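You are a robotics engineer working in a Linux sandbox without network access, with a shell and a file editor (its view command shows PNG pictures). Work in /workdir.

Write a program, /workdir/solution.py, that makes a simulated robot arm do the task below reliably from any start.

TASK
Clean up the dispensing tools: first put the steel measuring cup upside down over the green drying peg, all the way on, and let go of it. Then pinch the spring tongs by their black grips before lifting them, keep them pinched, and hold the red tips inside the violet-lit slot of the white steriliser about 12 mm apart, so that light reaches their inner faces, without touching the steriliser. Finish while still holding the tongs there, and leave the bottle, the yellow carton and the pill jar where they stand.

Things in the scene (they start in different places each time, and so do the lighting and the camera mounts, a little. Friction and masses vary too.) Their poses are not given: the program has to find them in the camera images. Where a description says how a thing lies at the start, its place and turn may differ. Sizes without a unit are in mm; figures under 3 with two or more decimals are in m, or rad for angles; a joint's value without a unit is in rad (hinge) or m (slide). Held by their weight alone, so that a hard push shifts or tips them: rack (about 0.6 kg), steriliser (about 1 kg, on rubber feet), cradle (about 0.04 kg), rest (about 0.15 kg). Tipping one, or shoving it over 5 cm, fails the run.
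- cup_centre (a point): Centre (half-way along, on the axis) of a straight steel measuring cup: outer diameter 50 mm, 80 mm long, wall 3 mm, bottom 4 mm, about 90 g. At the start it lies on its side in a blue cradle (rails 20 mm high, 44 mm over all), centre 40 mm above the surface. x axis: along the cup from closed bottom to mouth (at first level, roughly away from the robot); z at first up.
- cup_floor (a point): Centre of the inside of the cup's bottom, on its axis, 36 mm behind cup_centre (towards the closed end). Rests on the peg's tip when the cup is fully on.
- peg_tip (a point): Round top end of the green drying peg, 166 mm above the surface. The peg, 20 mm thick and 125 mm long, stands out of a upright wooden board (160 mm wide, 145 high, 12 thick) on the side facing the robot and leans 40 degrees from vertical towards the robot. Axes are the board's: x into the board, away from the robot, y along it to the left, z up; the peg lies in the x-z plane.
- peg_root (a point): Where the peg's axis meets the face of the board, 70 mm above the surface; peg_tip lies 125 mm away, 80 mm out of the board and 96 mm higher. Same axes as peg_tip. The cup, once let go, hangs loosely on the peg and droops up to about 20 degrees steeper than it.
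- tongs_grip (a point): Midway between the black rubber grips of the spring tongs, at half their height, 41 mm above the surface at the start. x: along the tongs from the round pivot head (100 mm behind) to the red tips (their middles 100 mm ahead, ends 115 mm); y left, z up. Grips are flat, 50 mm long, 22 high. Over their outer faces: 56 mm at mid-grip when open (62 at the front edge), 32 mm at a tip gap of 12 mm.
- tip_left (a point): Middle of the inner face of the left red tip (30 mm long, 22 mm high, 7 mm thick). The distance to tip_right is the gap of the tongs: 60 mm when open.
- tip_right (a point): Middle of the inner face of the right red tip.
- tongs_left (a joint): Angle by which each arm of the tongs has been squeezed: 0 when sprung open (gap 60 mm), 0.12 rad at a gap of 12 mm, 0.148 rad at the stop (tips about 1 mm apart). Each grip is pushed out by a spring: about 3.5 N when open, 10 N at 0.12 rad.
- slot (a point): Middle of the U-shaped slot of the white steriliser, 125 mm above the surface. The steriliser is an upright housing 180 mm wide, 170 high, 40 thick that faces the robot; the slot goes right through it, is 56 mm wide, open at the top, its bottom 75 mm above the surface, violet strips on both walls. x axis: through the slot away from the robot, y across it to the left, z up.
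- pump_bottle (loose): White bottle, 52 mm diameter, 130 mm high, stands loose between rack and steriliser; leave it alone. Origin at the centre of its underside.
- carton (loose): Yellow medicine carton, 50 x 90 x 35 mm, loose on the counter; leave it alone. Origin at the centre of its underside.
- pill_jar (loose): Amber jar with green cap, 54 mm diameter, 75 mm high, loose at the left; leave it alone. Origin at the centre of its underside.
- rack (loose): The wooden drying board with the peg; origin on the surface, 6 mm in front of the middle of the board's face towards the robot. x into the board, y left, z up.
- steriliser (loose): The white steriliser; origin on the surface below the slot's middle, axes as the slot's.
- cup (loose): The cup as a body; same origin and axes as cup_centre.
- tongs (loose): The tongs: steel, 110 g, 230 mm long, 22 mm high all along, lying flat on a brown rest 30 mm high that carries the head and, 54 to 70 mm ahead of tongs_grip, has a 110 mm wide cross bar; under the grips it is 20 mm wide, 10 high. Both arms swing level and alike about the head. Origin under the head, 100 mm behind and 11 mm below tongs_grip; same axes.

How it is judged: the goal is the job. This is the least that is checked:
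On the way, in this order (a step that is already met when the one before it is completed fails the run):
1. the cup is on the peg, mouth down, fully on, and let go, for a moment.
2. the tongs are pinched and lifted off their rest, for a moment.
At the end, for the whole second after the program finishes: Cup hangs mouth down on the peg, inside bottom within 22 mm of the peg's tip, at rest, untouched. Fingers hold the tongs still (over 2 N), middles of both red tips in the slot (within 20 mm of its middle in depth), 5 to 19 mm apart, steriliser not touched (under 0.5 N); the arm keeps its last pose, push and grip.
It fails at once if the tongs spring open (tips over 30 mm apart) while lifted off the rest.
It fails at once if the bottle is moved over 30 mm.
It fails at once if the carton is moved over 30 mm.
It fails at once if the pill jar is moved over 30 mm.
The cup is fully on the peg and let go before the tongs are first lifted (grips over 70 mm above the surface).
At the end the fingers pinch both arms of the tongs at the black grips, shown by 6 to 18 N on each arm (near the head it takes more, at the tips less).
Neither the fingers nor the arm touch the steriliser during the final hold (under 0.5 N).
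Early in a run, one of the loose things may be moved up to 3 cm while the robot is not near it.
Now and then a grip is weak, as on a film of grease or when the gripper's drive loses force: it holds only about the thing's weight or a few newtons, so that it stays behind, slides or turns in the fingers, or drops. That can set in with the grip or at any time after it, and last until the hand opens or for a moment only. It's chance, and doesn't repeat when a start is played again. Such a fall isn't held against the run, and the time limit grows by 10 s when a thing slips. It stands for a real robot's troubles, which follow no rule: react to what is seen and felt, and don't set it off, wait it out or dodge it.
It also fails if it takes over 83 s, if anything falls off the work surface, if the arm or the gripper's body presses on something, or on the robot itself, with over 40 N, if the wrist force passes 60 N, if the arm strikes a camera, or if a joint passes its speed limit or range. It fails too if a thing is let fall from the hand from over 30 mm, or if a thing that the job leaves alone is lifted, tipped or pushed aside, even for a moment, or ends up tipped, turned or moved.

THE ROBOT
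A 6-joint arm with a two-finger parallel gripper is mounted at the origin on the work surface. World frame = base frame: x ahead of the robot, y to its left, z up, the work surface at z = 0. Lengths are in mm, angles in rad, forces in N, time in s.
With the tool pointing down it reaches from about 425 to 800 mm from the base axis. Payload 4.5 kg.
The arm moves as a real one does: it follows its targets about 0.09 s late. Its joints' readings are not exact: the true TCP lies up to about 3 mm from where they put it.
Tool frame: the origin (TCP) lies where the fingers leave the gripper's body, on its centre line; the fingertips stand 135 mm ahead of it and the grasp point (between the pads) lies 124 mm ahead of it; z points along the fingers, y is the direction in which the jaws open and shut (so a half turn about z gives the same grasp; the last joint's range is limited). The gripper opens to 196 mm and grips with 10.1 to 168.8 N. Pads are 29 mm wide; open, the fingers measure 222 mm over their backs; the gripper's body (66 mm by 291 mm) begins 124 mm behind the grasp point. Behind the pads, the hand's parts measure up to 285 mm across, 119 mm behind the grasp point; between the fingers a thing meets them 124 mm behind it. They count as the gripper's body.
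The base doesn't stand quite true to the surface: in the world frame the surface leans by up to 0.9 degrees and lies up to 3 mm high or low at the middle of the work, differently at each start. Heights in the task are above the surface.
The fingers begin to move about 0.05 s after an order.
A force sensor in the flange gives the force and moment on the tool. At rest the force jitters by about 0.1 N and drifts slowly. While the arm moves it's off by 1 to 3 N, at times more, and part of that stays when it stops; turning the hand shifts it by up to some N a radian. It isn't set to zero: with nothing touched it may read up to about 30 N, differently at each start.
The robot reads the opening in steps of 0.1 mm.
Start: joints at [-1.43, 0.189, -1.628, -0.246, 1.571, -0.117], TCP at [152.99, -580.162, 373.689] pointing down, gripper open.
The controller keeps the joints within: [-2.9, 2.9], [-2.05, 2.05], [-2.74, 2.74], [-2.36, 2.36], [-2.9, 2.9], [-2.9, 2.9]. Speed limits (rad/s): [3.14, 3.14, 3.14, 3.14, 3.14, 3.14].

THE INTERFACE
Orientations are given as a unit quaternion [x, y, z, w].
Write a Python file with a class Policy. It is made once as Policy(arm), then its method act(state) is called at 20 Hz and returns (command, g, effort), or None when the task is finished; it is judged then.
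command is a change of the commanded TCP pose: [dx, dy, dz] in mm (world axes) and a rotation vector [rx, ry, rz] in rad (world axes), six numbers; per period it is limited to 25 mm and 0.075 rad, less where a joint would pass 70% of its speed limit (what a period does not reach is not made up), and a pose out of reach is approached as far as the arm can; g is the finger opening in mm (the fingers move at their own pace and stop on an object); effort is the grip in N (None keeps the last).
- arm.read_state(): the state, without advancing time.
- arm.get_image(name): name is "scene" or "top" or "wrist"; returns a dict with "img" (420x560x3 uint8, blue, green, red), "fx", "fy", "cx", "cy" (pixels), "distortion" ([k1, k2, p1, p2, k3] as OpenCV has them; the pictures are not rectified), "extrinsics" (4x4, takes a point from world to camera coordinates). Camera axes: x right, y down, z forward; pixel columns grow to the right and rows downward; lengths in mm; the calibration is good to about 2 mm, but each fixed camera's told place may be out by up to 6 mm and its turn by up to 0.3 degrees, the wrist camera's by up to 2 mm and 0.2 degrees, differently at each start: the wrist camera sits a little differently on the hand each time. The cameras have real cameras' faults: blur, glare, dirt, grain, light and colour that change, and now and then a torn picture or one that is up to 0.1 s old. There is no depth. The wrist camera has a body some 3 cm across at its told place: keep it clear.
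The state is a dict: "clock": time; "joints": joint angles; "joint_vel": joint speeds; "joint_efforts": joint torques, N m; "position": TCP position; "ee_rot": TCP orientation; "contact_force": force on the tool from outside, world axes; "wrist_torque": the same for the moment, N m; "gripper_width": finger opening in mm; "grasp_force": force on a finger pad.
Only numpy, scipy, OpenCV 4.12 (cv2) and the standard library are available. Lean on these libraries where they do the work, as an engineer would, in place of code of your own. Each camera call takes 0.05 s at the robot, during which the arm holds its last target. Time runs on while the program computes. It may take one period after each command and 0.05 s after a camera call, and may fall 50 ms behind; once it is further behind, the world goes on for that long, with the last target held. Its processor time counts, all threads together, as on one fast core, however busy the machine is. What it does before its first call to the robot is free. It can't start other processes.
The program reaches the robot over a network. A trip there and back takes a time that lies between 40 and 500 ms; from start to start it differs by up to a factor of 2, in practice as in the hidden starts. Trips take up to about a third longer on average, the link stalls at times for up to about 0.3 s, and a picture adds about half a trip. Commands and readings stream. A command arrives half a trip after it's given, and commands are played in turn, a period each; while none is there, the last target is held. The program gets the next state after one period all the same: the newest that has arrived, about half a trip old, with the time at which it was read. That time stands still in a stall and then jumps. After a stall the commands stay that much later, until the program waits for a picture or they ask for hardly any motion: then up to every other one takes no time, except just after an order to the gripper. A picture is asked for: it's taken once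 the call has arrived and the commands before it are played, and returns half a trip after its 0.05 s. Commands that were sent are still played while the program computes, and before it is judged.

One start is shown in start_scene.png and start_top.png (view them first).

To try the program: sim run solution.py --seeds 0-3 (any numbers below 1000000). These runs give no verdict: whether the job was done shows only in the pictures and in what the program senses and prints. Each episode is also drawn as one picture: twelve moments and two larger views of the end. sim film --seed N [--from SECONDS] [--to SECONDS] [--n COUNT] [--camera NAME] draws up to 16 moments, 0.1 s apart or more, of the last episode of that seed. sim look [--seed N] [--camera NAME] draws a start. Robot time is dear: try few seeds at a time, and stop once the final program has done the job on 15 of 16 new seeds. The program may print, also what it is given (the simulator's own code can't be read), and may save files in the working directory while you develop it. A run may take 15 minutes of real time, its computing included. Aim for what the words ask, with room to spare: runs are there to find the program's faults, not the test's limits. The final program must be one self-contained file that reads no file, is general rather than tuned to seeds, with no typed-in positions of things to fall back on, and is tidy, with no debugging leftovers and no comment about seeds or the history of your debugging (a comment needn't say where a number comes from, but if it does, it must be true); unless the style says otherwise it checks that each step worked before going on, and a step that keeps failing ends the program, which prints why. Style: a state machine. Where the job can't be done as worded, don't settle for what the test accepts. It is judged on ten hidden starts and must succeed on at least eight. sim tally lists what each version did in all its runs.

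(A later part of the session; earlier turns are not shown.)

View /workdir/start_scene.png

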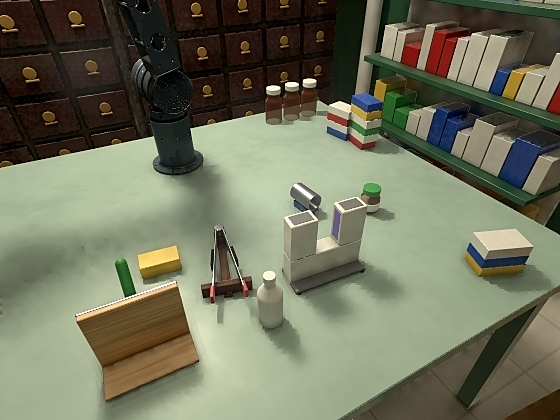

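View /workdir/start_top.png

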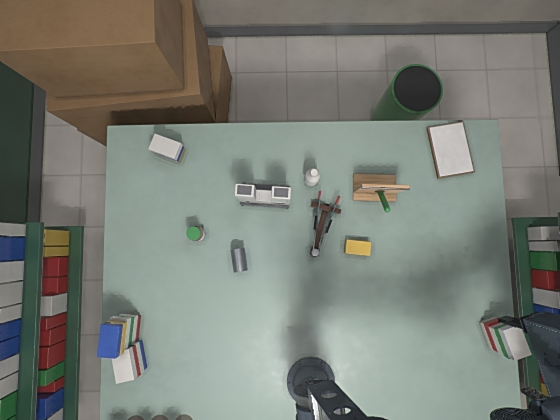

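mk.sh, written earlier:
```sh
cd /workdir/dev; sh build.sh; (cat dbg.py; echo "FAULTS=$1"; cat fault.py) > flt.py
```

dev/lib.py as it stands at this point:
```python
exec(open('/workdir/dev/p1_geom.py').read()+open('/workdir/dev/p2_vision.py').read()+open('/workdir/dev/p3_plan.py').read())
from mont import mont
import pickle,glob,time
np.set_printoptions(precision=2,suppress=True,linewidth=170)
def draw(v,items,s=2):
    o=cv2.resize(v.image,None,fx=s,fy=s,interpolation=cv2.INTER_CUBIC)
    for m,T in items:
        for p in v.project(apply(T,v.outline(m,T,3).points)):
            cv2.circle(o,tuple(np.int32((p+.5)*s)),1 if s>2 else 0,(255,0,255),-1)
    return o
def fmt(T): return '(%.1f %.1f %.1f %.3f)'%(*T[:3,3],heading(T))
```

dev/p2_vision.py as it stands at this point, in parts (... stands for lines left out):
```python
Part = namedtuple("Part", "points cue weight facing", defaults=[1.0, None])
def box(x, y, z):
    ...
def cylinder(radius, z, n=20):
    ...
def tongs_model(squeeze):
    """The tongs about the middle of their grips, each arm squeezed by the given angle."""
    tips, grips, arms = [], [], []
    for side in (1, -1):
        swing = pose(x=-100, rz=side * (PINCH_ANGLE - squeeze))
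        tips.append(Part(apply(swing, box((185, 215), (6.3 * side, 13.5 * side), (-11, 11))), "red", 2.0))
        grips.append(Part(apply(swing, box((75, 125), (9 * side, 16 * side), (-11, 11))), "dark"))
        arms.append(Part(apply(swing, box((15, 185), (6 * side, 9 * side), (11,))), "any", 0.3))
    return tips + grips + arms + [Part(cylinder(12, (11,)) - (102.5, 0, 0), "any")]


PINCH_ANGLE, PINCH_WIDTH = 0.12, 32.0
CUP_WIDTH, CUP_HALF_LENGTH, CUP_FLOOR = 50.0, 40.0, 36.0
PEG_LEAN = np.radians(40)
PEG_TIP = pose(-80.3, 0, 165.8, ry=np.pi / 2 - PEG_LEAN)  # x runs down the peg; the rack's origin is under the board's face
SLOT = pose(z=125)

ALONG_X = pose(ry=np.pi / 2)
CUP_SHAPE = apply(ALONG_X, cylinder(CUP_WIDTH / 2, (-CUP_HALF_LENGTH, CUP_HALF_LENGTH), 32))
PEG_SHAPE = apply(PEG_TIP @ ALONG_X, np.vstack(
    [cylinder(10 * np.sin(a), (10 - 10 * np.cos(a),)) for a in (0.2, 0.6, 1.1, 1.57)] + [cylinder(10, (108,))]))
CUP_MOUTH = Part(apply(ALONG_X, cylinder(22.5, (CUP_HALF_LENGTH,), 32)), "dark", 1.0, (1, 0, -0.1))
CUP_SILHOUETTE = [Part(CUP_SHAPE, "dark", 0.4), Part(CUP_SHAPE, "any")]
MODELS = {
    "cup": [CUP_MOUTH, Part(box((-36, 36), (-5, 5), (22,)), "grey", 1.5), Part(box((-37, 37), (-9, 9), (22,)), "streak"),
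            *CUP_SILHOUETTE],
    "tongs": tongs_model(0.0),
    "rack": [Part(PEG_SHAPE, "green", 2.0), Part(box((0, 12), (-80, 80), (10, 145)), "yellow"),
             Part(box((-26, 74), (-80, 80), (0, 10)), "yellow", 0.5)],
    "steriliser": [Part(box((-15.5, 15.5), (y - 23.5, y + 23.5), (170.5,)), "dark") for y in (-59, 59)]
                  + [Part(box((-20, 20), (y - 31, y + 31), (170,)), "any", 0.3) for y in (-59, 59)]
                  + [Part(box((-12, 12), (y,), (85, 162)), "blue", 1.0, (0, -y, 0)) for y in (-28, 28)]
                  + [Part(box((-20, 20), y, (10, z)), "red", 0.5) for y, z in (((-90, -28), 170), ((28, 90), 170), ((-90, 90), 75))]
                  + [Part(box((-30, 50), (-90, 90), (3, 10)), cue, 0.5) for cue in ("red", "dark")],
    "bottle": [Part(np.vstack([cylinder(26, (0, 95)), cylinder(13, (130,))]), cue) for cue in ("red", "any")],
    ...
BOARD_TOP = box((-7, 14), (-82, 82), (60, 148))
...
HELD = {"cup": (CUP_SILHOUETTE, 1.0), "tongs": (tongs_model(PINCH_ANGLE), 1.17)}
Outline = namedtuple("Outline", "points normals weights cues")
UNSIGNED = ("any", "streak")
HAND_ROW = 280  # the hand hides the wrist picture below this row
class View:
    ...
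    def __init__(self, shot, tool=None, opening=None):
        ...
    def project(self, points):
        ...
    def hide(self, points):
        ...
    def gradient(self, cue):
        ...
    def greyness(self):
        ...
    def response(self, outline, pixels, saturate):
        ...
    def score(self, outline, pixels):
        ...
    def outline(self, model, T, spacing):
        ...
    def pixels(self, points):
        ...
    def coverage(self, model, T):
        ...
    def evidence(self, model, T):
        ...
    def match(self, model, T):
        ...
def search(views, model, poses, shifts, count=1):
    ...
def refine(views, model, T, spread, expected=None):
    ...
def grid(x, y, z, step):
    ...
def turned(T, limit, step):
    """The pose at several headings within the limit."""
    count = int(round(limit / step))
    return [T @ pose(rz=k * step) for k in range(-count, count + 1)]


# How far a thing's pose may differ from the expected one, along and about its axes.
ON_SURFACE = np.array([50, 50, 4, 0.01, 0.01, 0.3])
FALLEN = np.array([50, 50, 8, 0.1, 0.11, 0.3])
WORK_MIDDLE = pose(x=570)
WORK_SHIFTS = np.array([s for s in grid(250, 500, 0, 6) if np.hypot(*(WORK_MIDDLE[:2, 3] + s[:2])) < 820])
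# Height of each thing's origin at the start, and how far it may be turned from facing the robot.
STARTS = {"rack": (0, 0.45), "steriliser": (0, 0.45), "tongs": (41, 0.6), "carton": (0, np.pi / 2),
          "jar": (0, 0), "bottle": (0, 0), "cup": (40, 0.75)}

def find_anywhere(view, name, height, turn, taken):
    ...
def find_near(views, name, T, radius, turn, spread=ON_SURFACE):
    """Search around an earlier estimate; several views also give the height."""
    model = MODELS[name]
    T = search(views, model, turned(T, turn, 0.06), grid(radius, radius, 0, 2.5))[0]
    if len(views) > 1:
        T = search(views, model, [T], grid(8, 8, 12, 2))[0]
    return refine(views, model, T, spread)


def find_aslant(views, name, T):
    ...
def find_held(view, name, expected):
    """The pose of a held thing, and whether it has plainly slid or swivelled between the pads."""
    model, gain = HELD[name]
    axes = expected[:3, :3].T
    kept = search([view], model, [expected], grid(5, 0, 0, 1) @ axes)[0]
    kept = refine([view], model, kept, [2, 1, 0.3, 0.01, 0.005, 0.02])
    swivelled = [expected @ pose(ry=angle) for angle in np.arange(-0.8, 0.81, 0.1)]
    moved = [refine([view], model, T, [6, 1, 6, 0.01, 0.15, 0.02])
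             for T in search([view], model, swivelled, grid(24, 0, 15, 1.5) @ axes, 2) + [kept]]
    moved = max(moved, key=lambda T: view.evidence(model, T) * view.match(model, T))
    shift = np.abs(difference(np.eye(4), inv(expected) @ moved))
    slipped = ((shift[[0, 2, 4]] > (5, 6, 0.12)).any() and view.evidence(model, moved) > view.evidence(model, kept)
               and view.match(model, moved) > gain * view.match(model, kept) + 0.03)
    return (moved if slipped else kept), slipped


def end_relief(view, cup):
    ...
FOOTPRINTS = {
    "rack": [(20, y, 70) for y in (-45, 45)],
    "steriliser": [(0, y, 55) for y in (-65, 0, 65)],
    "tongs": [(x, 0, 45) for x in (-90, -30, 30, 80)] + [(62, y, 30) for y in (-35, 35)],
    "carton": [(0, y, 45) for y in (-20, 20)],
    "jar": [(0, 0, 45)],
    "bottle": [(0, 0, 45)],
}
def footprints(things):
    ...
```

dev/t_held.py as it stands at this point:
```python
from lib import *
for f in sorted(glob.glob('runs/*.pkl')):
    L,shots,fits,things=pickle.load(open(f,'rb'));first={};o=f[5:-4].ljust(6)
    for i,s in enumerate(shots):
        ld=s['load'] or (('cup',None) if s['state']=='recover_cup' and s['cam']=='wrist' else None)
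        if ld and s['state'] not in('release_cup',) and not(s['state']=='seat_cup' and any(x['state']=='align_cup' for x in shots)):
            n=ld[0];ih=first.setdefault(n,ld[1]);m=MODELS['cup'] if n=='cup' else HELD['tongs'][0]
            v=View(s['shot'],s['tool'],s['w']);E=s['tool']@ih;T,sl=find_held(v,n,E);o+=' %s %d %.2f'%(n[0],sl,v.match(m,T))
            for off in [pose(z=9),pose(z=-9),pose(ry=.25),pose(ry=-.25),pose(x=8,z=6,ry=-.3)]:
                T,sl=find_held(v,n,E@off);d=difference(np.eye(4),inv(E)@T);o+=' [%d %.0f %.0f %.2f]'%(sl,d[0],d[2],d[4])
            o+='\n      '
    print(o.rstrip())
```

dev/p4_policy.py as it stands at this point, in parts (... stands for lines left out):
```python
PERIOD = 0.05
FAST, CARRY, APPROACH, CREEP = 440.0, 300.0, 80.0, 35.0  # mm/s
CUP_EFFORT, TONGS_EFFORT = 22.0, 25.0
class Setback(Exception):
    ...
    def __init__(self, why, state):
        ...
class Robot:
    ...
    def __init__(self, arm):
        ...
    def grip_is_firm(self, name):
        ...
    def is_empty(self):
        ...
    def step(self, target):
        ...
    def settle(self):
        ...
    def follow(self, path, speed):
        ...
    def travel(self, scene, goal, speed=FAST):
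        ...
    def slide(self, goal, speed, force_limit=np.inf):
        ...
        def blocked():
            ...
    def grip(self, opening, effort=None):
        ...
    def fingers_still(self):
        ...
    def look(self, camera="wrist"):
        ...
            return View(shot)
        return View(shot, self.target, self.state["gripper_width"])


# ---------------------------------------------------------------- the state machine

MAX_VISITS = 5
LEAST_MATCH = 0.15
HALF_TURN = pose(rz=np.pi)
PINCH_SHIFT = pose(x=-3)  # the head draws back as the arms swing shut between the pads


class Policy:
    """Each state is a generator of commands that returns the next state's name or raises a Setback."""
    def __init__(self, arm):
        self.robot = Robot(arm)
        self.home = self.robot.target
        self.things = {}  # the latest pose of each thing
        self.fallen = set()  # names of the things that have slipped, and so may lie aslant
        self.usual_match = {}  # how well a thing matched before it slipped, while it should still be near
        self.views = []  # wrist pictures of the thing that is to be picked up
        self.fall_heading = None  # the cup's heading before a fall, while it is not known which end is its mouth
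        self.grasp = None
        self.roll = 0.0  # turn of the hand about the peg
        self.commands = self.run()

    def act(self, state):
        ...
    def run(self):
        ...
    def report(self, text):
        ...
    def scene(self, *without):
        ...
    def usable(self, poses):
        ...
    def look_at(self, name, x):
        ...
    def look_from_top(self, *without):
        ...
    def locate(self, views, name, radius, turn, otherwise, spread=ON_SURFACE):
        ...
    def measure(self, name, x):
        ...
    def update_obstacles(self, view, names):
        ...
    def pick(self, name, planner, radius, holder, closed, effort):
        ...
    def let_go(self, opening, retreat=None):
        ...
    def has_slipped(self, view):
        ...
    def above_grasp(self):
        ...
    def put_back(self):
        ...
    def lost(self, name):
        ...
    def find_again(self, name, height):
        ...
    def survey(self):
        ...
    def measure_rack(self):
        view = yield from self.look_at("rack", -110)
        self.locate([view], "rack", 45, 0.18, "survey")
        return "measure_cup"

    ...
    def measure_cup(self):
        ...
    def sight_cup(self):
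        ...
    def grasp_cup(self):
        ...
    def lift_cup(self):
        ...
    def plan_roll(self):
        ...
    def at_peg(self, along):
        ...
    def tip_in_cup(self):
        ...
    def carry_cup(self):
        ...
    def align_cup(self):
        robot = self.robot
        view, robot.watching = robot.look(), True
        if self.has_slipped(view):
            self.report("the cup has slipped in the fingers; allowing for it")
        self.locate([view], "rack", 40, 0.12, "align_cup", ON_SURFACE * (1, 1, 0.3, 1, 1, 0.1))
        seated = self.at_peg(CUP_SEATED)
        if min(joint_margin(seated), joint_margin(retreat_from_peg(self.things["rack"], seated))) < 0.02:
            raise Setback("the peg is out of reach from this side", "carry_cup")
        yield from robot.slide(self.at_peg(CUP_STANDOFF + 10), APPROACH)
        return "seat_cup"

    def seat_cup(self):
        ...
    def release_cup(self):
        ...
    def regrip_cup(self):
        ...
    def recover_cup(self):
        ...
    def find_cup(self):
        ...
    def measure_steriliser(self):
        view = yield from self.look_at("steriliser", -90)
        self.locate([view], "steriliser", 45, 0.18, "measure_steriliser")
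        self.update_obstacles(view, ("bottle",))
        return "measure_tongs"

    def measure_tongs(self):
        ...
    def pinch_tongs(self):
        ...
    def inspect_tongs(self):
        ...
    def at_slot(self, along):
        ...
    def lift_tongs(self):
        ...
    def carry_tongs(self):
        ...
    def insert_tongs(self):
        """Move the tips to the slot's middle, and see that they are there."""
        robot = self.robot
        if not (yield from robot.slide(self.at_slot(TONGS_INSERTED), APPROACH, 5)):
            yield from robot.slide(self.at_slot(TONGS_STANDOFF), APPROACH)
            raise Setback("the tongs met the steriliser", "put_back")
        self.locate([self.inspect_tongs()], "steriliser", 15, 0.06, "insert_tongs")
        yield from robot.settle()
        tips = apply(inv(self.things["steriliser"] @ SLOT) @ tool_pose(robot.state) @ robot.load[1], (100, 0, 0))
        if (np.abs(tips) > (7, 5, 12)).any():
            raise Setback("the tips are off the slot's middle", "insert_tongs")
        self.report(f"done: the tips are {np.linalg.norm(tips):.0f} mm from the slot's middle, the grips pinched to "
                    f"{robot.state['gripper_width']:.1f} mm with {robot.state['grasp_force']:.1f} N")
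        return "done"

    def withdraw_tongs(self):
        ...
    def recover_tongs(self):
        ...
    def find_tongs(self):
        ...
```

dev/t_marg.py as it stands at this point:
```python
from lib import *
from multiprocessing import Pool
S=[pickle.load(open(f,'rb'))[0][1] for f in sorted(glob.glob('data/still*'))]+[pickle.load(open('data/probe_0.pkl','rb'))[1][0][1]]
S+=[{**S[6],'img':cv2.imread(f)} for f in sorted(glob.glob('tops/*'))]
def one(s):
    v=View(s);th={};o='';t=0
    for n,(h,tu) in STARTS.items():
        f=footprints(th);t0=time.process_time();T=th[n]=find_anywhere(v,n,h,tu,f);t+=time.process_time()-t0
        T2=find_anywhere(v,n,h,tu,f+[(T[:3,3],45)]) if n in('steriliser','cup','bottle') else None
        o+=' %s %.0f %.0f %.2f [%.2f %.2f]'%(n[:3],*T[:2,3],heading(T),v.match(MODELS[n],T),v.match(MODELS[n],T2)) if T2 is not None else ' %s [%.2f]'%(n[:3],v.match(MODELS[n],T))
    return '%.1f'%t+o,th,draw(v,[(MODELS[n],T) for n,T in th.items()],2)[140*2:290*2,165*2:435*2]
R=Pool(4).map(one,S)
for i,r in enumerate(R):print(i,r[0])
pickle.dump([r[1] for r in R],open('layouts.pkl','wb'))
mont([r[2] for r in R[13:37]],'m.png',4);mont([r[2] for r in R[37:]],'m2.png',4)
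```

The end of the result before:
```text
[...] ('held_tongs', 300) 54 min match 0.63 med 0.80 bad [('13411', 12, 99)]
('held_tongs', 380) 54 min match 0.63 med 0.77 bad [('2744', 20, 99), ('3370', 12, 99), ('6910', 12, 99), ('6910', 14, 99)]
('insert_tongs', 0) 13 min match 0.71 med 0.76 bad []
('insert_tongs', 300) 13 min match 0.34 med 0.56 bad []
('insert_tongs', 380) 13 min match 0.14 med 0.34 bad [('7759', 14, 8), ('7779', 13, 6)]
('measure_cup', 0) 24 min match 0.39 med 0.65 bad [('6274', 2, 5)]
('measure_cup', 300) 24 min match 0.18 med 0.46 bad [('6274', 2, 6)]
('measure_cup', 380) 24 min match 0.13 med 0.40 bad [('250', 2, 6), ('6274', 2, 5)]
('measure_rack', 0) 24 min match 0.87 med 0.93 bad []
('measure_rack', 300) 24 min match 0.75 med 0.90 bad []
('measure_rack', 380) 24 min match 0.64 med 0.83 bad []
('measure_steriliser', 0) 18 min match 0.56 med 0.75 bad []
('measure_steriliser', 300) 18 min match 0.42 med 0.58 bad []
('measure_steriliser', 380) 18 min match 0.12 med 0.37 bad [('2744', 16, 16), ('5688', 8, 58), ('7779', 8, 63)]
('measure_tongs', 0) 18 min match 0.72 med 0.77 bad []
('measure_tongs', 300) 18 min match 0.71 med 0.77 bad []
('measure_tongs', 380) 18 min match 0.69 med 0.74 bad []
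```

```bash
cd /workdir/dev; cat > t_h2.py <<'E'
from lib import *
out=[]
for f,k in [('250',4),('250',5),('2744',4),('2332',12),('2332',11),('5186',11)]:
    L,shots,fits,things=pickle.load(open('runs/%s.pkl'%f,'rb'));s=shots[k];v=View(s['shot'],s['tool'],s['w']);E=s['tool']@s['load'][1]
    T,sl=find_held(v,'cup',E);m=CUP_SILHOUETTE;K=refine([v],m,search([v],m,[E],grid(5,0,0,1)@E[:3,:3].T)[0],[2,1,.3,.01,.005,.02])
    print(f,k,sl,difference(np.eye(4),inv(E)@T),v.match(m,T),v.match(m,K),v.evidence(m,T),v.evidence(m,K))
    for X in(K,T):out.append(draw(v,[(m,X)],4)[160*4:290*4,255*4:375*4])
mont(out,'m.png',4)
E
python3 t_h2.py
```

View /workdir/dev/m.png

```text
250 4 True [ 1.1   0.05 -7.22 -0.   -0.04  0.01] 0.7286148153099359 0.6839736541923211 0.40834457 0.35653946
250 5 False [ 0.01 -0.24 -0.01 -0.   -0.    0.01] 0.9323986269989791 0.9323986269989791 0.48603758 0.48603758
2744 4 True [ -2.36   0.3  -14.28  -0.     0.05  -0.  ] 0.5065684543465668 0.383792020836655 0.30509236 0.2000618
2332 12 True [15.72 -0.   -7.61  0.    0.36  0.  ] 0.8520092964172363 0.5246124259523444 0.5325058 0.21330395
2332 11 True [  0.51   0.61 -14.84   0.     0.31   0.  ] 0.5986784761602228 0.5016076969711677 0.36996984 0.24288373
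5186 11 False [-0.52 -0.2  -0.01 -0.    0.    0.  ] 0.8072065394751878 0.8072065394751878 0.41634864 0.41634864
```

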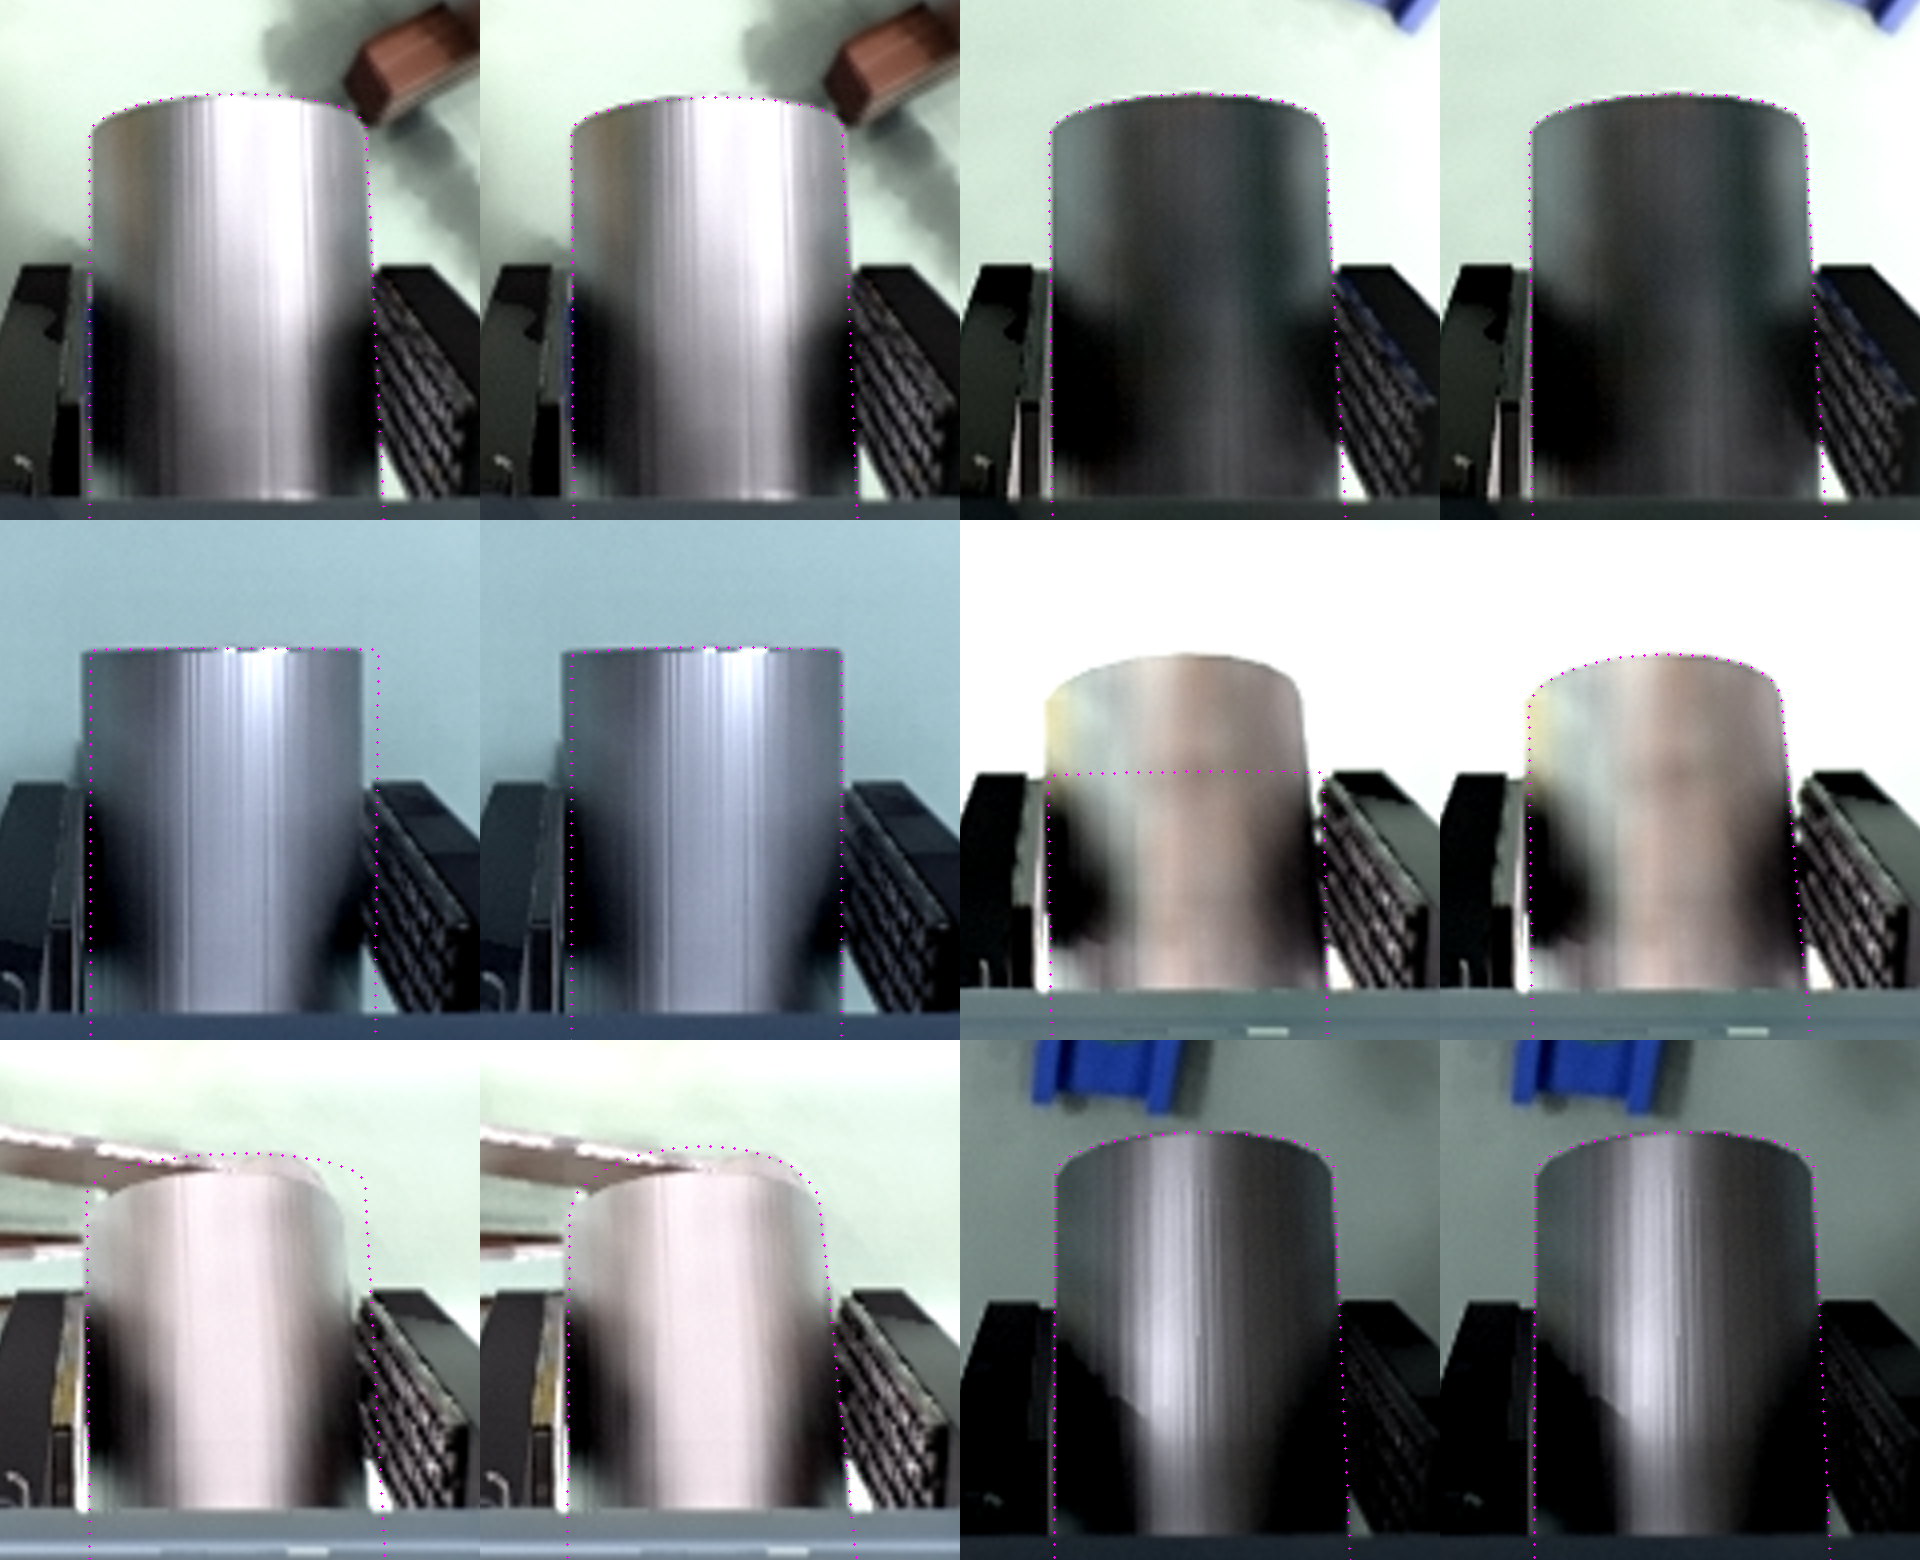

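```bash
cd /workdir/dev; python3 - <<'E'
def sub(s,a,b):
    assert a in s,a
    return s.replace(a,b)
s=open('p2_vision.py').read()
s=sub(s,"[expected], grid(5, 0, 0, 1) @ axes)[0]","[expected], grid(5, 2.5, 0, 0.5) @ axes)[0]")
s=sub(s,"swivelled = [expected @ pose(ry=angle)","swivelled = [kept @ pose(ry=angle)")
s=sub(s,"> (5, 6, 0.12)","> (6, 7, 0.13)")
s=sub(s,'''    if len(views) > 1:
        T = search(views, model, [T], grid(8, 8, 12, 2))[0]
''','''    if len(views) > 1:
        T = search(views, model, [T], grid(8, 8, 12, 2))[0]
    T = search(views, model, turned(T, min(turn, 0.04), 0.02), grid(8, 8, 0, 1))[0]
''')
s=sub(s,'''"rack": [Part(PEG_SHAPE, "green", 2.0),''','''"rack": [Part(PEG_SHAPE, "green", 2.0),''')
open('p2_vision.py','w').write(s)
E
export OMP_NUM_THREADS=1; python3 t_stress.py | grep -E "held|align|insert|ster"; python3 t_held.py | grep " c " | head -20
cat > t_al.py <<'E'
from lib import *
out=[]
for f in sorted(glob.glob('runs/*.pkl')):
    L,shots,fits,things=pickle.load(open(f,'rb'))
    for s in [s for s in shots if s['state']=='align_cup'][:1]:
        v=View(s['shot'],s['tool'],s['w']);r=[]
        for d in [(0,0),(12,-9),(-17,6)]:
            T=find_near([v],'rack',pose(*d)@s['things']['rack'],40,.12,ON_SURFACE*(1,1,.3,1,1,.1));r.append((inv(s['things']['rack']@PEG_TIP)@T@PEG_TIP)[:3,3])
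        print(f[5:-4],*np.round(r,1));out.append(draw(v,[(MODELS['rack'],T)],3)[0:500,700:1180])
mont(out,'m.png',5,.8)
E
python3 t_al.py
```

View /workdir/dev/m.png

```text
('align_cup', 0) 15 min match 0.79 med 0.94 bad [('2332', 12, 7), ('250', 5, 6)]
('align_cup', 300) 15 min match 0.77 med 0.93 bad [('2332', 12, 7), ('2744', 13, 7)]
('align_cup', 380) 15 min match 0.74 med 0.92 bad [('2332', 12, 7)]
('held_cup', 0) 44 min match 0.54 med 0.80 bad [('2332', 12, 99), ('5186', 11, 99)]
('held_cup', 300) 44 min match 0.54 med 0.83 bad [('2332', 12, 99), ('5186', 11, 99)]
('held_cup', 380) 44 min match 0.45 med 0.79 bad [('14177', 4, 99), ('1790', 5, 99), ('2332', 12, 99), ('5186', 11, 99), ('6713', 5, 99)]
('held_tongs', 0) 54 min match 0.68 med 0.83 bad []
('held_tongs', 300) 54 min match 0.68 med 0.82 bad []
('held_tongs', 380) 54 min match 0.62 med 0.79 bad []
('insert_tongs', 0) 13 min match 0.71 med 0.76 bad []
('insert_tongs', 300) 13 min match 0.34 med 0.56 bad []
('insert_tongs', 380) 13 min match 0.16 med 0.36 bad []
('measure_steriliser', 0) 18 min match 0.56 med 0.75 bad []
('measure_steriliser', 300) 18 min match 0.42 med 0.58 bad []
('measure_steriliser', 380) 18 min match 0.13 med 0.37 bad [('2744', 16, 15), ('5688', 8, 57), ('7779', 8, 62)]
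13411  c 0 0.74 [1 -1 1 -0.03] [1 -2 -1 -0.03] [1 -2 -2 -0.03] [1 -2 -0 -0.03] [1 -1 0 -0.03]
       c 0 0.44 [1 -2 -1 -0.02] [1 -1 1 -0.01] [1 -2 -1 -0.01] [1 -2 -0 -0.02] [1 -2 -0 -0.01]
14177  c 0 0.72 [0 -1 9 0.00] [1 -1 -2 0.03] [1 -1 -2 0.04] [0 -0 -0 -0.25] [1 1 -6 -0.22]
       c 0 0.56 [1 1 -3 -0.20] [0 0 -9 -0.00] [1 1 -6 -0.20] [0 -0 -0 -0.25] [1 -1 -1 0.02]
15768  c 0 0.62 [1 -1 0 0.12] [0 -2 -9 -0.00] [1 -2 -5 -0.04] [1 -2 -4 -0.02] [1 -2 -11 0.17]
       c 0 0.48 [1 -1 0 0.01] [1 -1 0 0.00] [1 -1 -2 0.00] [1 -1 0 -0.02] [1 -1 -0 0.00]
16364  c 0 0.39 [0 -2 9 0.00] [0 1 -9 -0.00] [1 -0 -3 -0.01] [1 -1 1 0.03] [1 -1 -0 0.02]
1790   c 0 0.72 [1 0 -5 0.01] [0 0 -9 0.00] [1 0 -7 0.01] [1 0 -7 0.01] [1 0 -7 0.02]
       c 0 0.59 [1 -0 -5 -0.01] [0 -0 -9 -0.00] [1 -0 -7 -0.00] [0 -1 -0 -0.25] [1 -0 -6 -0.00]
2332   c 0 0.23 [1 21 -5 0.06] [0 1 -9 -0.00] [1 21 -3 0.08] [1 21 -2 0.08] [1 21 -2 0.07]
       c 1 0.56 [1 1 -4 0.79] [1 -1 -18 0.28] [1 -1 -15 0.37] [1 -1 -16 0.29] [1 -4 -15 0.32]
       c 1 0.52 [1 -6 -13 0.41] [1 -5 -15 0.24] [1 -5 -17 0.30] [1 -5 -18 0.30] [1 -5 -17 0.29]
250    c 0 0.56 [1 0 -5 -0.01] [0 1 -9 -0.00] [1 0 -5 -0.02] [1 0 -5 -0.02] [1 1 -7 -0.01]
       c 0 0.44 [1 1 -5 -0.05] [0 1 -9 -0.00] [1 1 -8 -0.03] [1 1 -6 -0.03] [1 1 -6 -0.02]
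       c 0 0.55 [0 -3 9 0.00] [0 2 -9 -0.00] [1 3 -6 -0.11] [0 4 1 -0.25] [1 3 -7 -0.11]
       c 0 0.55 [1 3 -5 -0.11] [0 3 -9 -0.00] [1 4 -6 -0.11] [1 3 -5 -0.11] [1 4 -6 -0.11]
2744   c 0 0.70 [1 -2 -7 0.01] [0 -2 -9 -0.00] [1 -2 -6 -0.03] [1 -2 -5 -0.07] [1 -2 -11 -0.07]
       c 0 0.63 [0 -0 9 0.00] [0 -0 -9 0.00] [1 -1 -5 0.03] [1 -1 0 -0.10] [1 -0 -0 -0.05]
       c 0 0.60 [0 -0 9 0.00] [0 -0 -9 0.00] [1 -1 -6 -0.06] [1 -1 -2 -0.06] [1 -1 -1 -0.07]
2752   c 0 0.65 [1 -2 -5 0.03] [0 -1 -9 0.00] [1 -2 -5 0.04] [1 -1 -8 -0.05] [1 -2 -6 0.03]
13411 [-11.6  -8.  -12.9] [-11.5  -8.1 -12.9] [-11.6  -8.  -12.9]
15768 [ 1.3 -2.   1.4] [ 1.4 -1.9  1.3] [ 1.4 -2.   1.4]
2332 [14.2 -1.4 17. ] [14.2 -1.3 17.1] [14.2 -1.3 17.1]
250 [ 4.1 -0.1  3.6] [ 4.1 -0.1  3.6] [ 4.1 -0.1  3.6]
2744 [1.7 0.3 2.6] [1.7 0.3 2.5] [1.7 0.3 2.5]
3043 [0.9 1.6 1.3] [0.9 1.6 1.3] [0.9 1.5 1.2]
4053 [0.8 1.6 1.7] [0.8 1.5 1.7] [0.8 1.6 1.6]
4948 [0.3 0.3 1.4] [0.3 0.3 1.4] [0.3 0.3 1.4]
5108 [0.5 1.3 0.3] [0.5 1.3 0.3] [0.5 1.3 0.3]
5186 [-6.1 12.8 -7.9] [-6.  12.7 -7.9] [-6.1 12.7 -7.9]
6267 [ 0.8 -0.4  0.5] [ 0.8 -0.5  0.3] [ 0.8 -0.4  0.5]
6713 [-0.6  1.3  0.7] [-0.6  1.3  0.7] [-0.6  1.3  0.7]
6910 [-0.3 29.6 -0.1] [-0.4 29.7  0.1] [-0.4 29.7  0.1]
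7759 [-0.4  1.8  0.3] [-0.4  2.   0.1] [-0.4  2.   0.1]
7779 [0.3 0.6 1.5] [0.4 0.6 1.6] [0.3 0.6 1.6]
```

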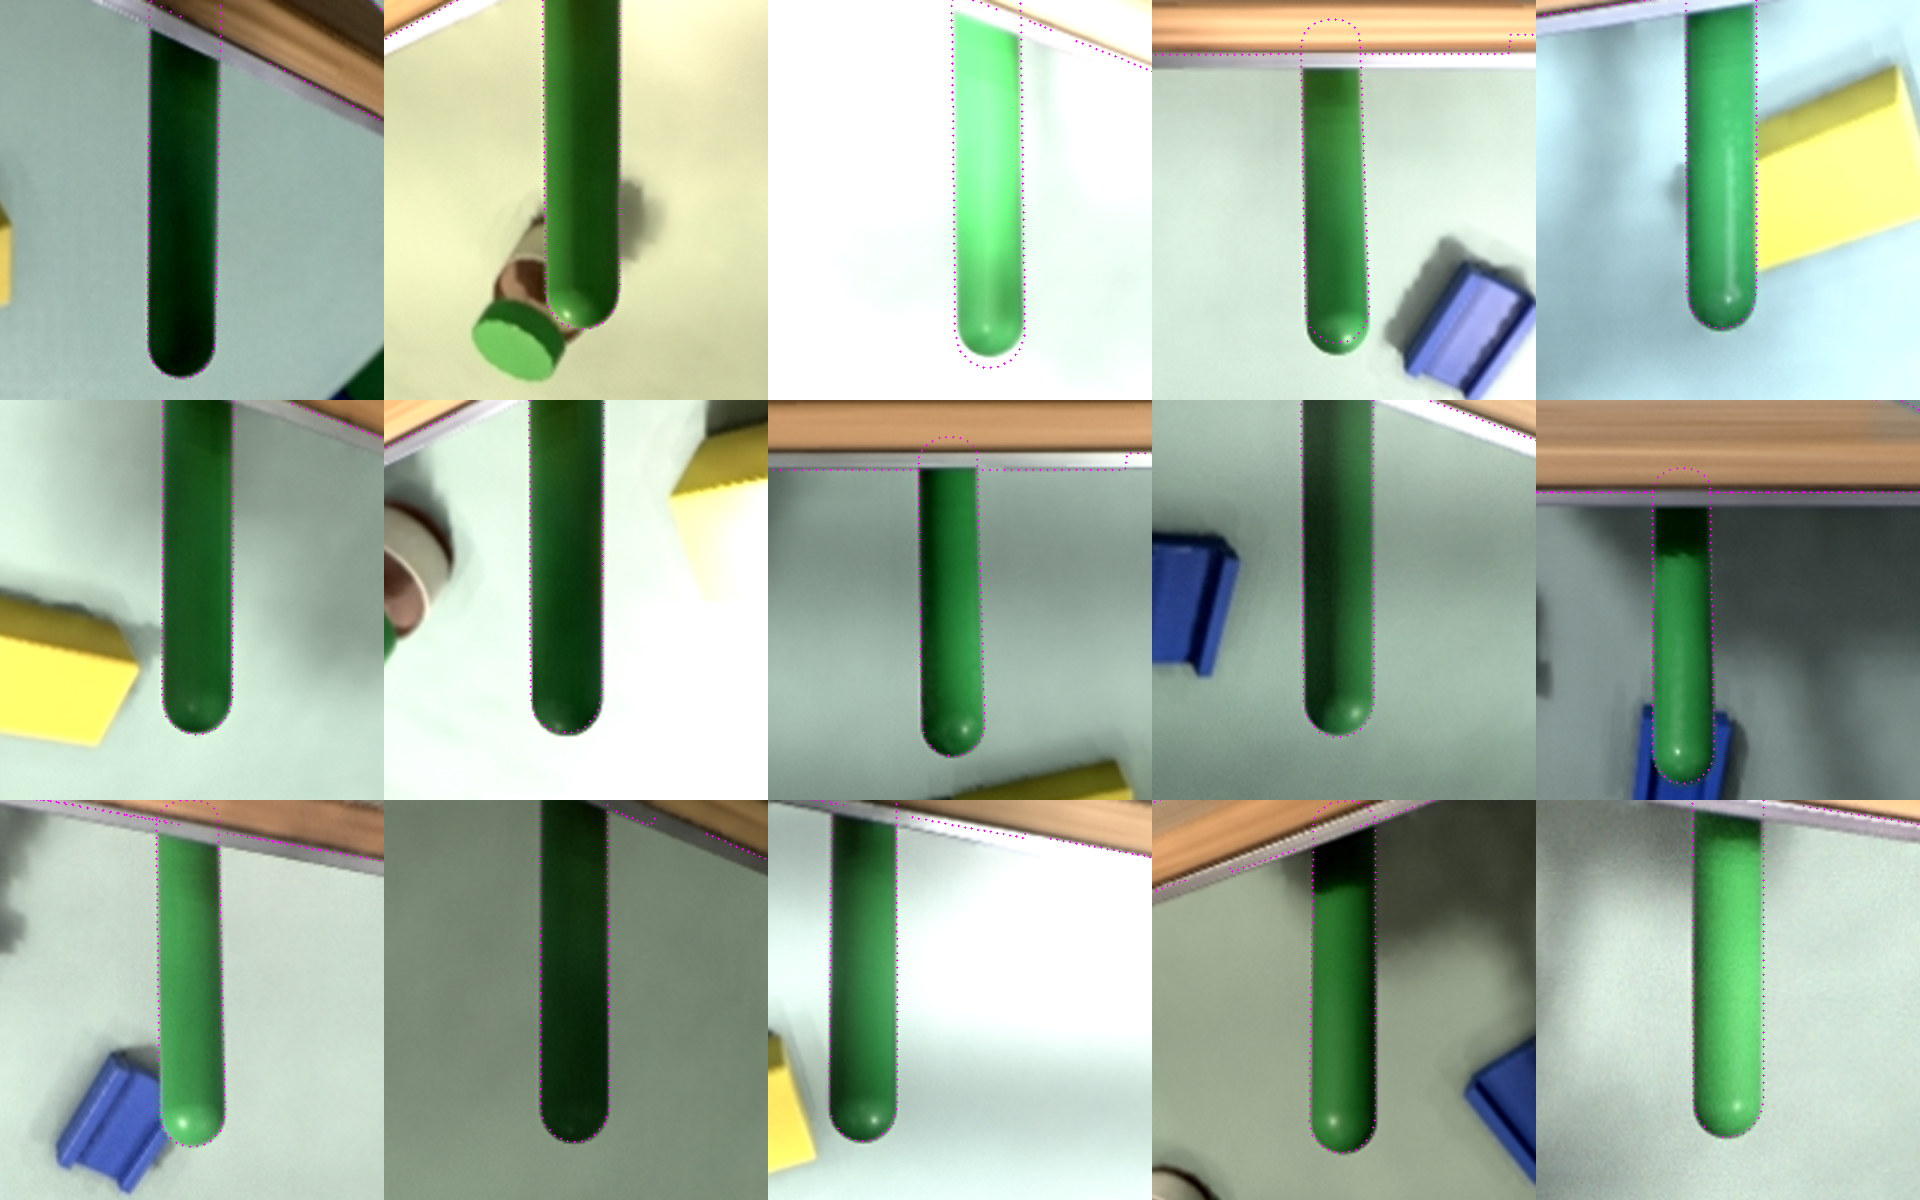

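```bash
cd /workdir/dev; python3 - <<'E'
def sub(s,a,b):
    assert a in s,a
    return s.replace(a,b)
s=open('p2_vision.py').read()
a=s.index('    "steriliser": [Part');b=s.index('    "bottle": [Part')
s=s[:a]+'''    "steriliser": [*(Part(box((-15.5, 15.5), (y - 23.5, y + 23.5), (170.5,)), "dark") for y in (-59, 59)),
                   *(Part(box((-12, 12), (y,), (85, 162)), "blue", 1.0, (0, -y, 0)) for y in (-28, 28)),
                   *(Part(block, cue, 0.4) for cue in ("red", "any") for block in HOUSING),
                   *(Part(box((-30, 50), (-90, 90), (3, 10)), cue, 0.6) for cue in ("red", "dark"))],
'''+s[b:]
s=sub(s,"MODELS = {\n","HOUSING = [box((-20, 20), y, (10, z)) for y, z in (((-90, -28), 170), ((28, 90), 170), ((-90, 90), 75))]\nMODELS = {\n").replace("Part(block, cue, 0.4) for cue in (\"red\", \"any\") for block in","Part(piece, cue, 0.4) for cue in (\"red\", \"any\") for piece in")
open('p2_vision.py','w').write(s)
s=open('p4_policy.py').read()
s=sub(s,"LEAST_MATCH = 0.15","LEAST_MATCH = 0.12")
s=sub(s,'''        self.locate([view], "rack", 40, 0.12, "align_cup", ON_SURFACE * (1, 1, 0.3, 1, 1, 0.1))
''','''        self.locate([view], "rack", 40, 0.12, "align_cup", KNOWN_HEIGHT)
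        self.things["rack"] = find_near([view], "peg", self.things["rack"], 0, 0, KNOWN_HEIGHT)
''')
s=sub(s,'''        view = yield from self.look_at("steriliser", -90)
        self.locate([view], "steriliser", 45, 0.18, "measure_steriliser")
        self.update_obstacles(view, ("bottle",))''','''        self.slot_view = yield from self.look_at("steriliser", -90)
        self.locate([self.slot_view], "steriliser", 45, 0.18, "measure_steriliser")
        self.update_obstacles(self.slot_view, ("bottle",))''')
s=sub(s,'self.locate([self.inspect_tongs()], "steriliser", 15, 0.06, "insert_tongs")','self.locate([self.inspect_tongs(), self.slot_view], "steriliser", 5, 0, "insert_tongs")')
s=sub(s,"        self.grasp = None\n","        self.slot_view = None  # wrist picture of the steriliser\n        self.grasp = None\n")
s=sub(s,'''        self.locate([view], "rack", 45, 0.18, "survey")
''','''        self.locate([view], "rack", 45, 0.18, "survey")
        self.update_obstacles(view, ("bottle", "jar", "carton"))
''')
open('p4_policy.py','w').write(s)
s=open('p2_vision.py').read()
s=sub(s,"FALLEN = np","KNOWN_HEIGHT = np.array([50, 50, 1.2, 0.01, 0.01, 0.03])\nFALLEN = np");open('p2_vision.py','w').write(s)
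E
cat > t_bot.py <<'E'
from lib import *
A=pickle.load(open('layouts.pkl','rb'));import builtins;R=[]
ROOM=80.
for th in A:
    ROOM=20.;th['cradle']=th['cup'];th['rest']=th['tongs'];g=plan_cup_grasp(th);ih=inv(g.tool)@th['cup'];m,roll=plan_hanging(Scene(th,('cup','cradle')),th['rack'],ih)
    ROOM=99.;se=tool_at_peg(th['rack'],ih,roll,34);R.append([Scene({n:th[n]}).clearance(se,100) for n in('bottle','steriliser','jar','tongs')])
print(np.sort(R,0)[:8])
E
export OMP_NUM_THREADS=1; python3 t_stress.py | grep -E "insert|ster"; python3 t_marg.py | awk '{print $9,$10}' | tr -d '[]' | awk '{print $1-$2,$1}' | sort -n | head -4; python3 t_bot.py
sh mk.sh "[('lift_tongs',12,'weak'),('insert_tongs',12,'weak')]"; cd ..;  sim run dev/flt.py --seeds 24-25 | grep -v "printed"
```

```text
('insert_tongs', 0) 13 min match 0.62 med 0.69 bad []
('insert_tongs', 300) 13 min match 0.32 med 0.52 bad []
('insert_tongs', 380) 13 min match 0.17 med 0.32 bad []
('measure_steriliser', 0) 18 min match 0.55 med 0.72 bad []
('measure_steriliser', 300) 18 min match 0.39 med 0.57 bad []
('measure_steriliser', 380) 18 min match 0.14 med 0.35 bad [('2744', 16, 13), ('5688', 8, 66), ('7779', 8, 63)]
0.09 0.45
0.09 0.53
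0.11 0.55
0.12 0.41
[[20.   15.85 20.   20.  ]
 [20.   20.   20.   20.  ]
 [20.   20.   20.   20.  ]
 [20.   20.   20.   20.  ]
 [20.   20.   20.   20.  ]
 [20.   20.   20.   20.  ]
 [20.   20.   20.   20.  ]
 [20.   20.   20.   20.  ]]
seed 24: ran (73.68 s, 3.91 s of it while the program computed)
  peaks (forces smoothed over 0.04 s; joint_speed as a share of its limit): {'wrist_N': 16.79, 'joint_speed': 0.57}
    tag 2332
      3.0 s    measure_rack rack (701.2 -164.9 3.0 y0.108 p-0.006) d[ 9.2 -6.9  3. ] m[0.87]
      4.6 s    measure_cup cup (518.5 192.1 39.1 y0.198 p-0.000) d[ 6.5 -5.9 -0.9] m[0.39]
      5.9 s    sight_cup cup (517.5 191.8 36.3 y0.193 p-0.002) d[-1.  -0.3 -2.8] m[0.39, 0.4]
      7.9 s    grasp_cup cup (516.9 191.2 34.8 y0.195 p-0.005) d[-0.6 -0.5 -1.4] m[0.39, 0.4, 0.27]
     11.6 s    lift_cup held False d[-0.6  0.5 -0. ] [0. 0. 0.] m0.22
     15.3 s    align_cup held False d[-0.4 -0.3 -0. ] [ 0. -0.  0.] m0.40
     15.3 s    align_cup rack (725.4 -163.9 2.7 y0.113 p-0.005) d[24.2  1.  -0.3] m[0.95]
     21.7 s  release_cup: the cup hangs 25 mm short
     27.1 s  the cup hangs on the peg, its floor 0 mm from the tip along the peg
     28.8 s    measure_steriliser steriliser (641.7 161.2 0.3 y-0.117 p-0.009) d[-0.3  1.1  2.1] m[0.26]
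     30.2 s    measure_tongs tongs (526.7 -27.1 38.5 y0.119 p0.001) d[-1.5 -1.4 -1. ] m[0.75]
     31.5 s    pinch_tongs tongs (526.2 -27.5 40.9 y0.121 p0.002) d[-0.5 -0.3  2.4] m[0.77, 0.76]
    FAULT lift_tongs weak 34.975
     35.2 s  lift_tongs: the grip on the tongs gave way
     35.5 s  recover_tongs: the grip stays weak
     40.3 s    measure_tongs tongs (526.3 -25.3 39.8 y0.124 p0.003) d[ 0.1  2.2 -1.1] m[0.75]
     41.8 s    pinch_tongs tongs (525.8 -25.7 39.2 y0.126 p0.002) d[-0.5 -0.5 -0.6] m[0.75, 0.76]
     47.0 s    lift_tongs held False d[-0.7  1.3 -0. ] [-0.  0.  0.] m0.82
     50.4 s    carry_tongs held False d[1.4 0.3 0. ] [-0.  0. -0.] m0.83
    FAULT insert_tongs weak 51.3
     51.5 s  insert_tongs: the grip on the tongs gave way
     51.9 s  recover_tongs: the grip stays weak
     60.1 s    measure_tongs tongs (525.9 -23.6 38.8 y0.131 p0.003) d[ 0.2  2.1 -0.4] m[0.74]
     61.6 s    pinch_tongs tongs (525.4 -24.0 39.4 y0.133 p0.001) d[-0.5 -0.4  0.6] m[0.73, 0.76]
     66.8 s    lift_tongs held False d[-0.7  1.5 -0. ] [-0.  0.  0.] m0.82
     70.0 s    carry_tongs held False d[1.3 0.5 0. ] [-0.   -0.   -0.01] m0.84
     71.7 s    insert_tongs held False d[-1.  -0.5  0. ] [-0.   -0.    0.01] m0.63
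     71.7 s    insert_tongs steriliser (641.7 159.5 -0.4 y-0.116 p-0.007) d[ 0.  -1.7 -0.7] m[0.3, 0.28]
     72.3 s  done: the tips are 2 mm from the slot's middle, the grips pinched to 32.2 mm with 9.5 N
seed 25: ran (71.02 s, 4.33 s of it while the program computed)
  peaks (forces smoothed over 0.04 s; joint_speed as a share of its limit): {'wrist_N': 7.96, 'joint_speed': 0.55}
    tag 1018
      3.9 s    measure_rack rack (641.3 241.9 -0.2 y-0.021 p0.002) d[ 5.3  5.9 -0.2] m[0.93]
      4.8 s    measure_cup cup (457.3 183.8 39.7 y-0.043 p0.000) d[ 5.3  3.8 -0.3] m[0.66]
      6.6 s    sight_cup cup (457.4 183.2 38.9 y-0.045 p0.000) d[ 0.  -0.5 -0.8] m[0.66, 0.55]
      9.9 s    grasp_cup cup (456.3 183.0 37.8 y-0.046 p0.001) d[-1.  -0.2 -1.1] m[0.65, 0.56, 0.67]
     13.8 s    lift_cup held False d[-1.   0.7 -0. ] [-0.    0.    0.01] m0.73
     17.0 s    align_cup held False d[-0.6  0.2 -0. ] [-0.   -0.    0.01] m0.65
     17.0 s    align_cup rack (641.7 242.1 -1.9 y-0.026 p0.008) d[ 0.5 -0.6  0.7] m[0.93]
     22.9 s  the cup hangs on the peg, its floor 0 mm from the tip along the peg
     24.8 s    measure_steriliser steriliser (611.4 -238.1 1.2 y0.093 p0.006) d[-10.6  19.9   1.2] m[0.67]
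     26.4 s    measure_tongs tongs (556.4 -63.6 42.1 y-0.186 p0.001) d[-1.2 -0.6  1.8] m[0.77]
     27.8 s    pinch_tongs tongs (555.6 -64.0 43.8 y-0.185 p0.005) d[-0.8 -0.4  1.6] m[0.77, 0.78]
    FAULT lift_tongs weak 31.1833
     31.4 s  lift_tongs: the grip on the tongs gave way
     31.8 s  recover_tongs: the grip stays weak
     36.8 s    measure_tongs tongs (556.7 -61.7 43.9 y-0.179 p0.006) d[1.1 2.3 0.1] m[0.77]
     38.5 s    pinch_tongs tongs (555.8 -62.0 43.3 y-0.179 p0.009) d[-0.9 -0.3 -0.6] m[0.77, 0.78]
     43.8 s    lift_tongs held False d[-1.5  1.9 -0. ] [-0.    0.    0.01] m0.81
     47.0 s    carry_tongs held False d[1.1 0.  0. ] [-0.    0.   -0.01] m0.87
    FAULT insert_tongs weak 48.0333
     48.3 s  insert_tongs: the grip on the tongs gave way
     48.6 s  recover_tongs: the grip stays weak
     57.2 s    measure_tongs tongs (556.8 -59.9 43.9 y-0.172 p0.010) d[1.  2.2 0.6] m[0.77]
     58.9 s    pinch_tongs tongs (556.0 -60.2 43.4 y-0.173 p0.013) d[-0.9 -0.3 -0.5] m[0.77, 0.78]
     64.0 s    lift_tongs held False d[-1.5  2.  -0. ] [-0.  0.  0.] m0.82
     67.3 s    carry_tongs held False d[ 1.1 -0.1  0. ] [-0.    0.   -0.01] m0.87
     69.0 s    insert_tongs held False d[-0.5 -0.3  0. ] [-0.    0.    0.01] m0.81
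     69.0 s    insert_tongs steriliser (610.3 -238.2 1.7 y0.093 p0.009) d[-1.1 -0.1  0.5] m[0.51, 0.64]
     69.6 s  done: the tips are 1 mm from the slot's middle, the grips pinched to 32.2 mm with 9.6 N
seed 24 drawn, picture: /workdir/pics/film_40_24.png
seed 25 drawn, picture: /workdir/pics/film_40_25.png
2 run
```

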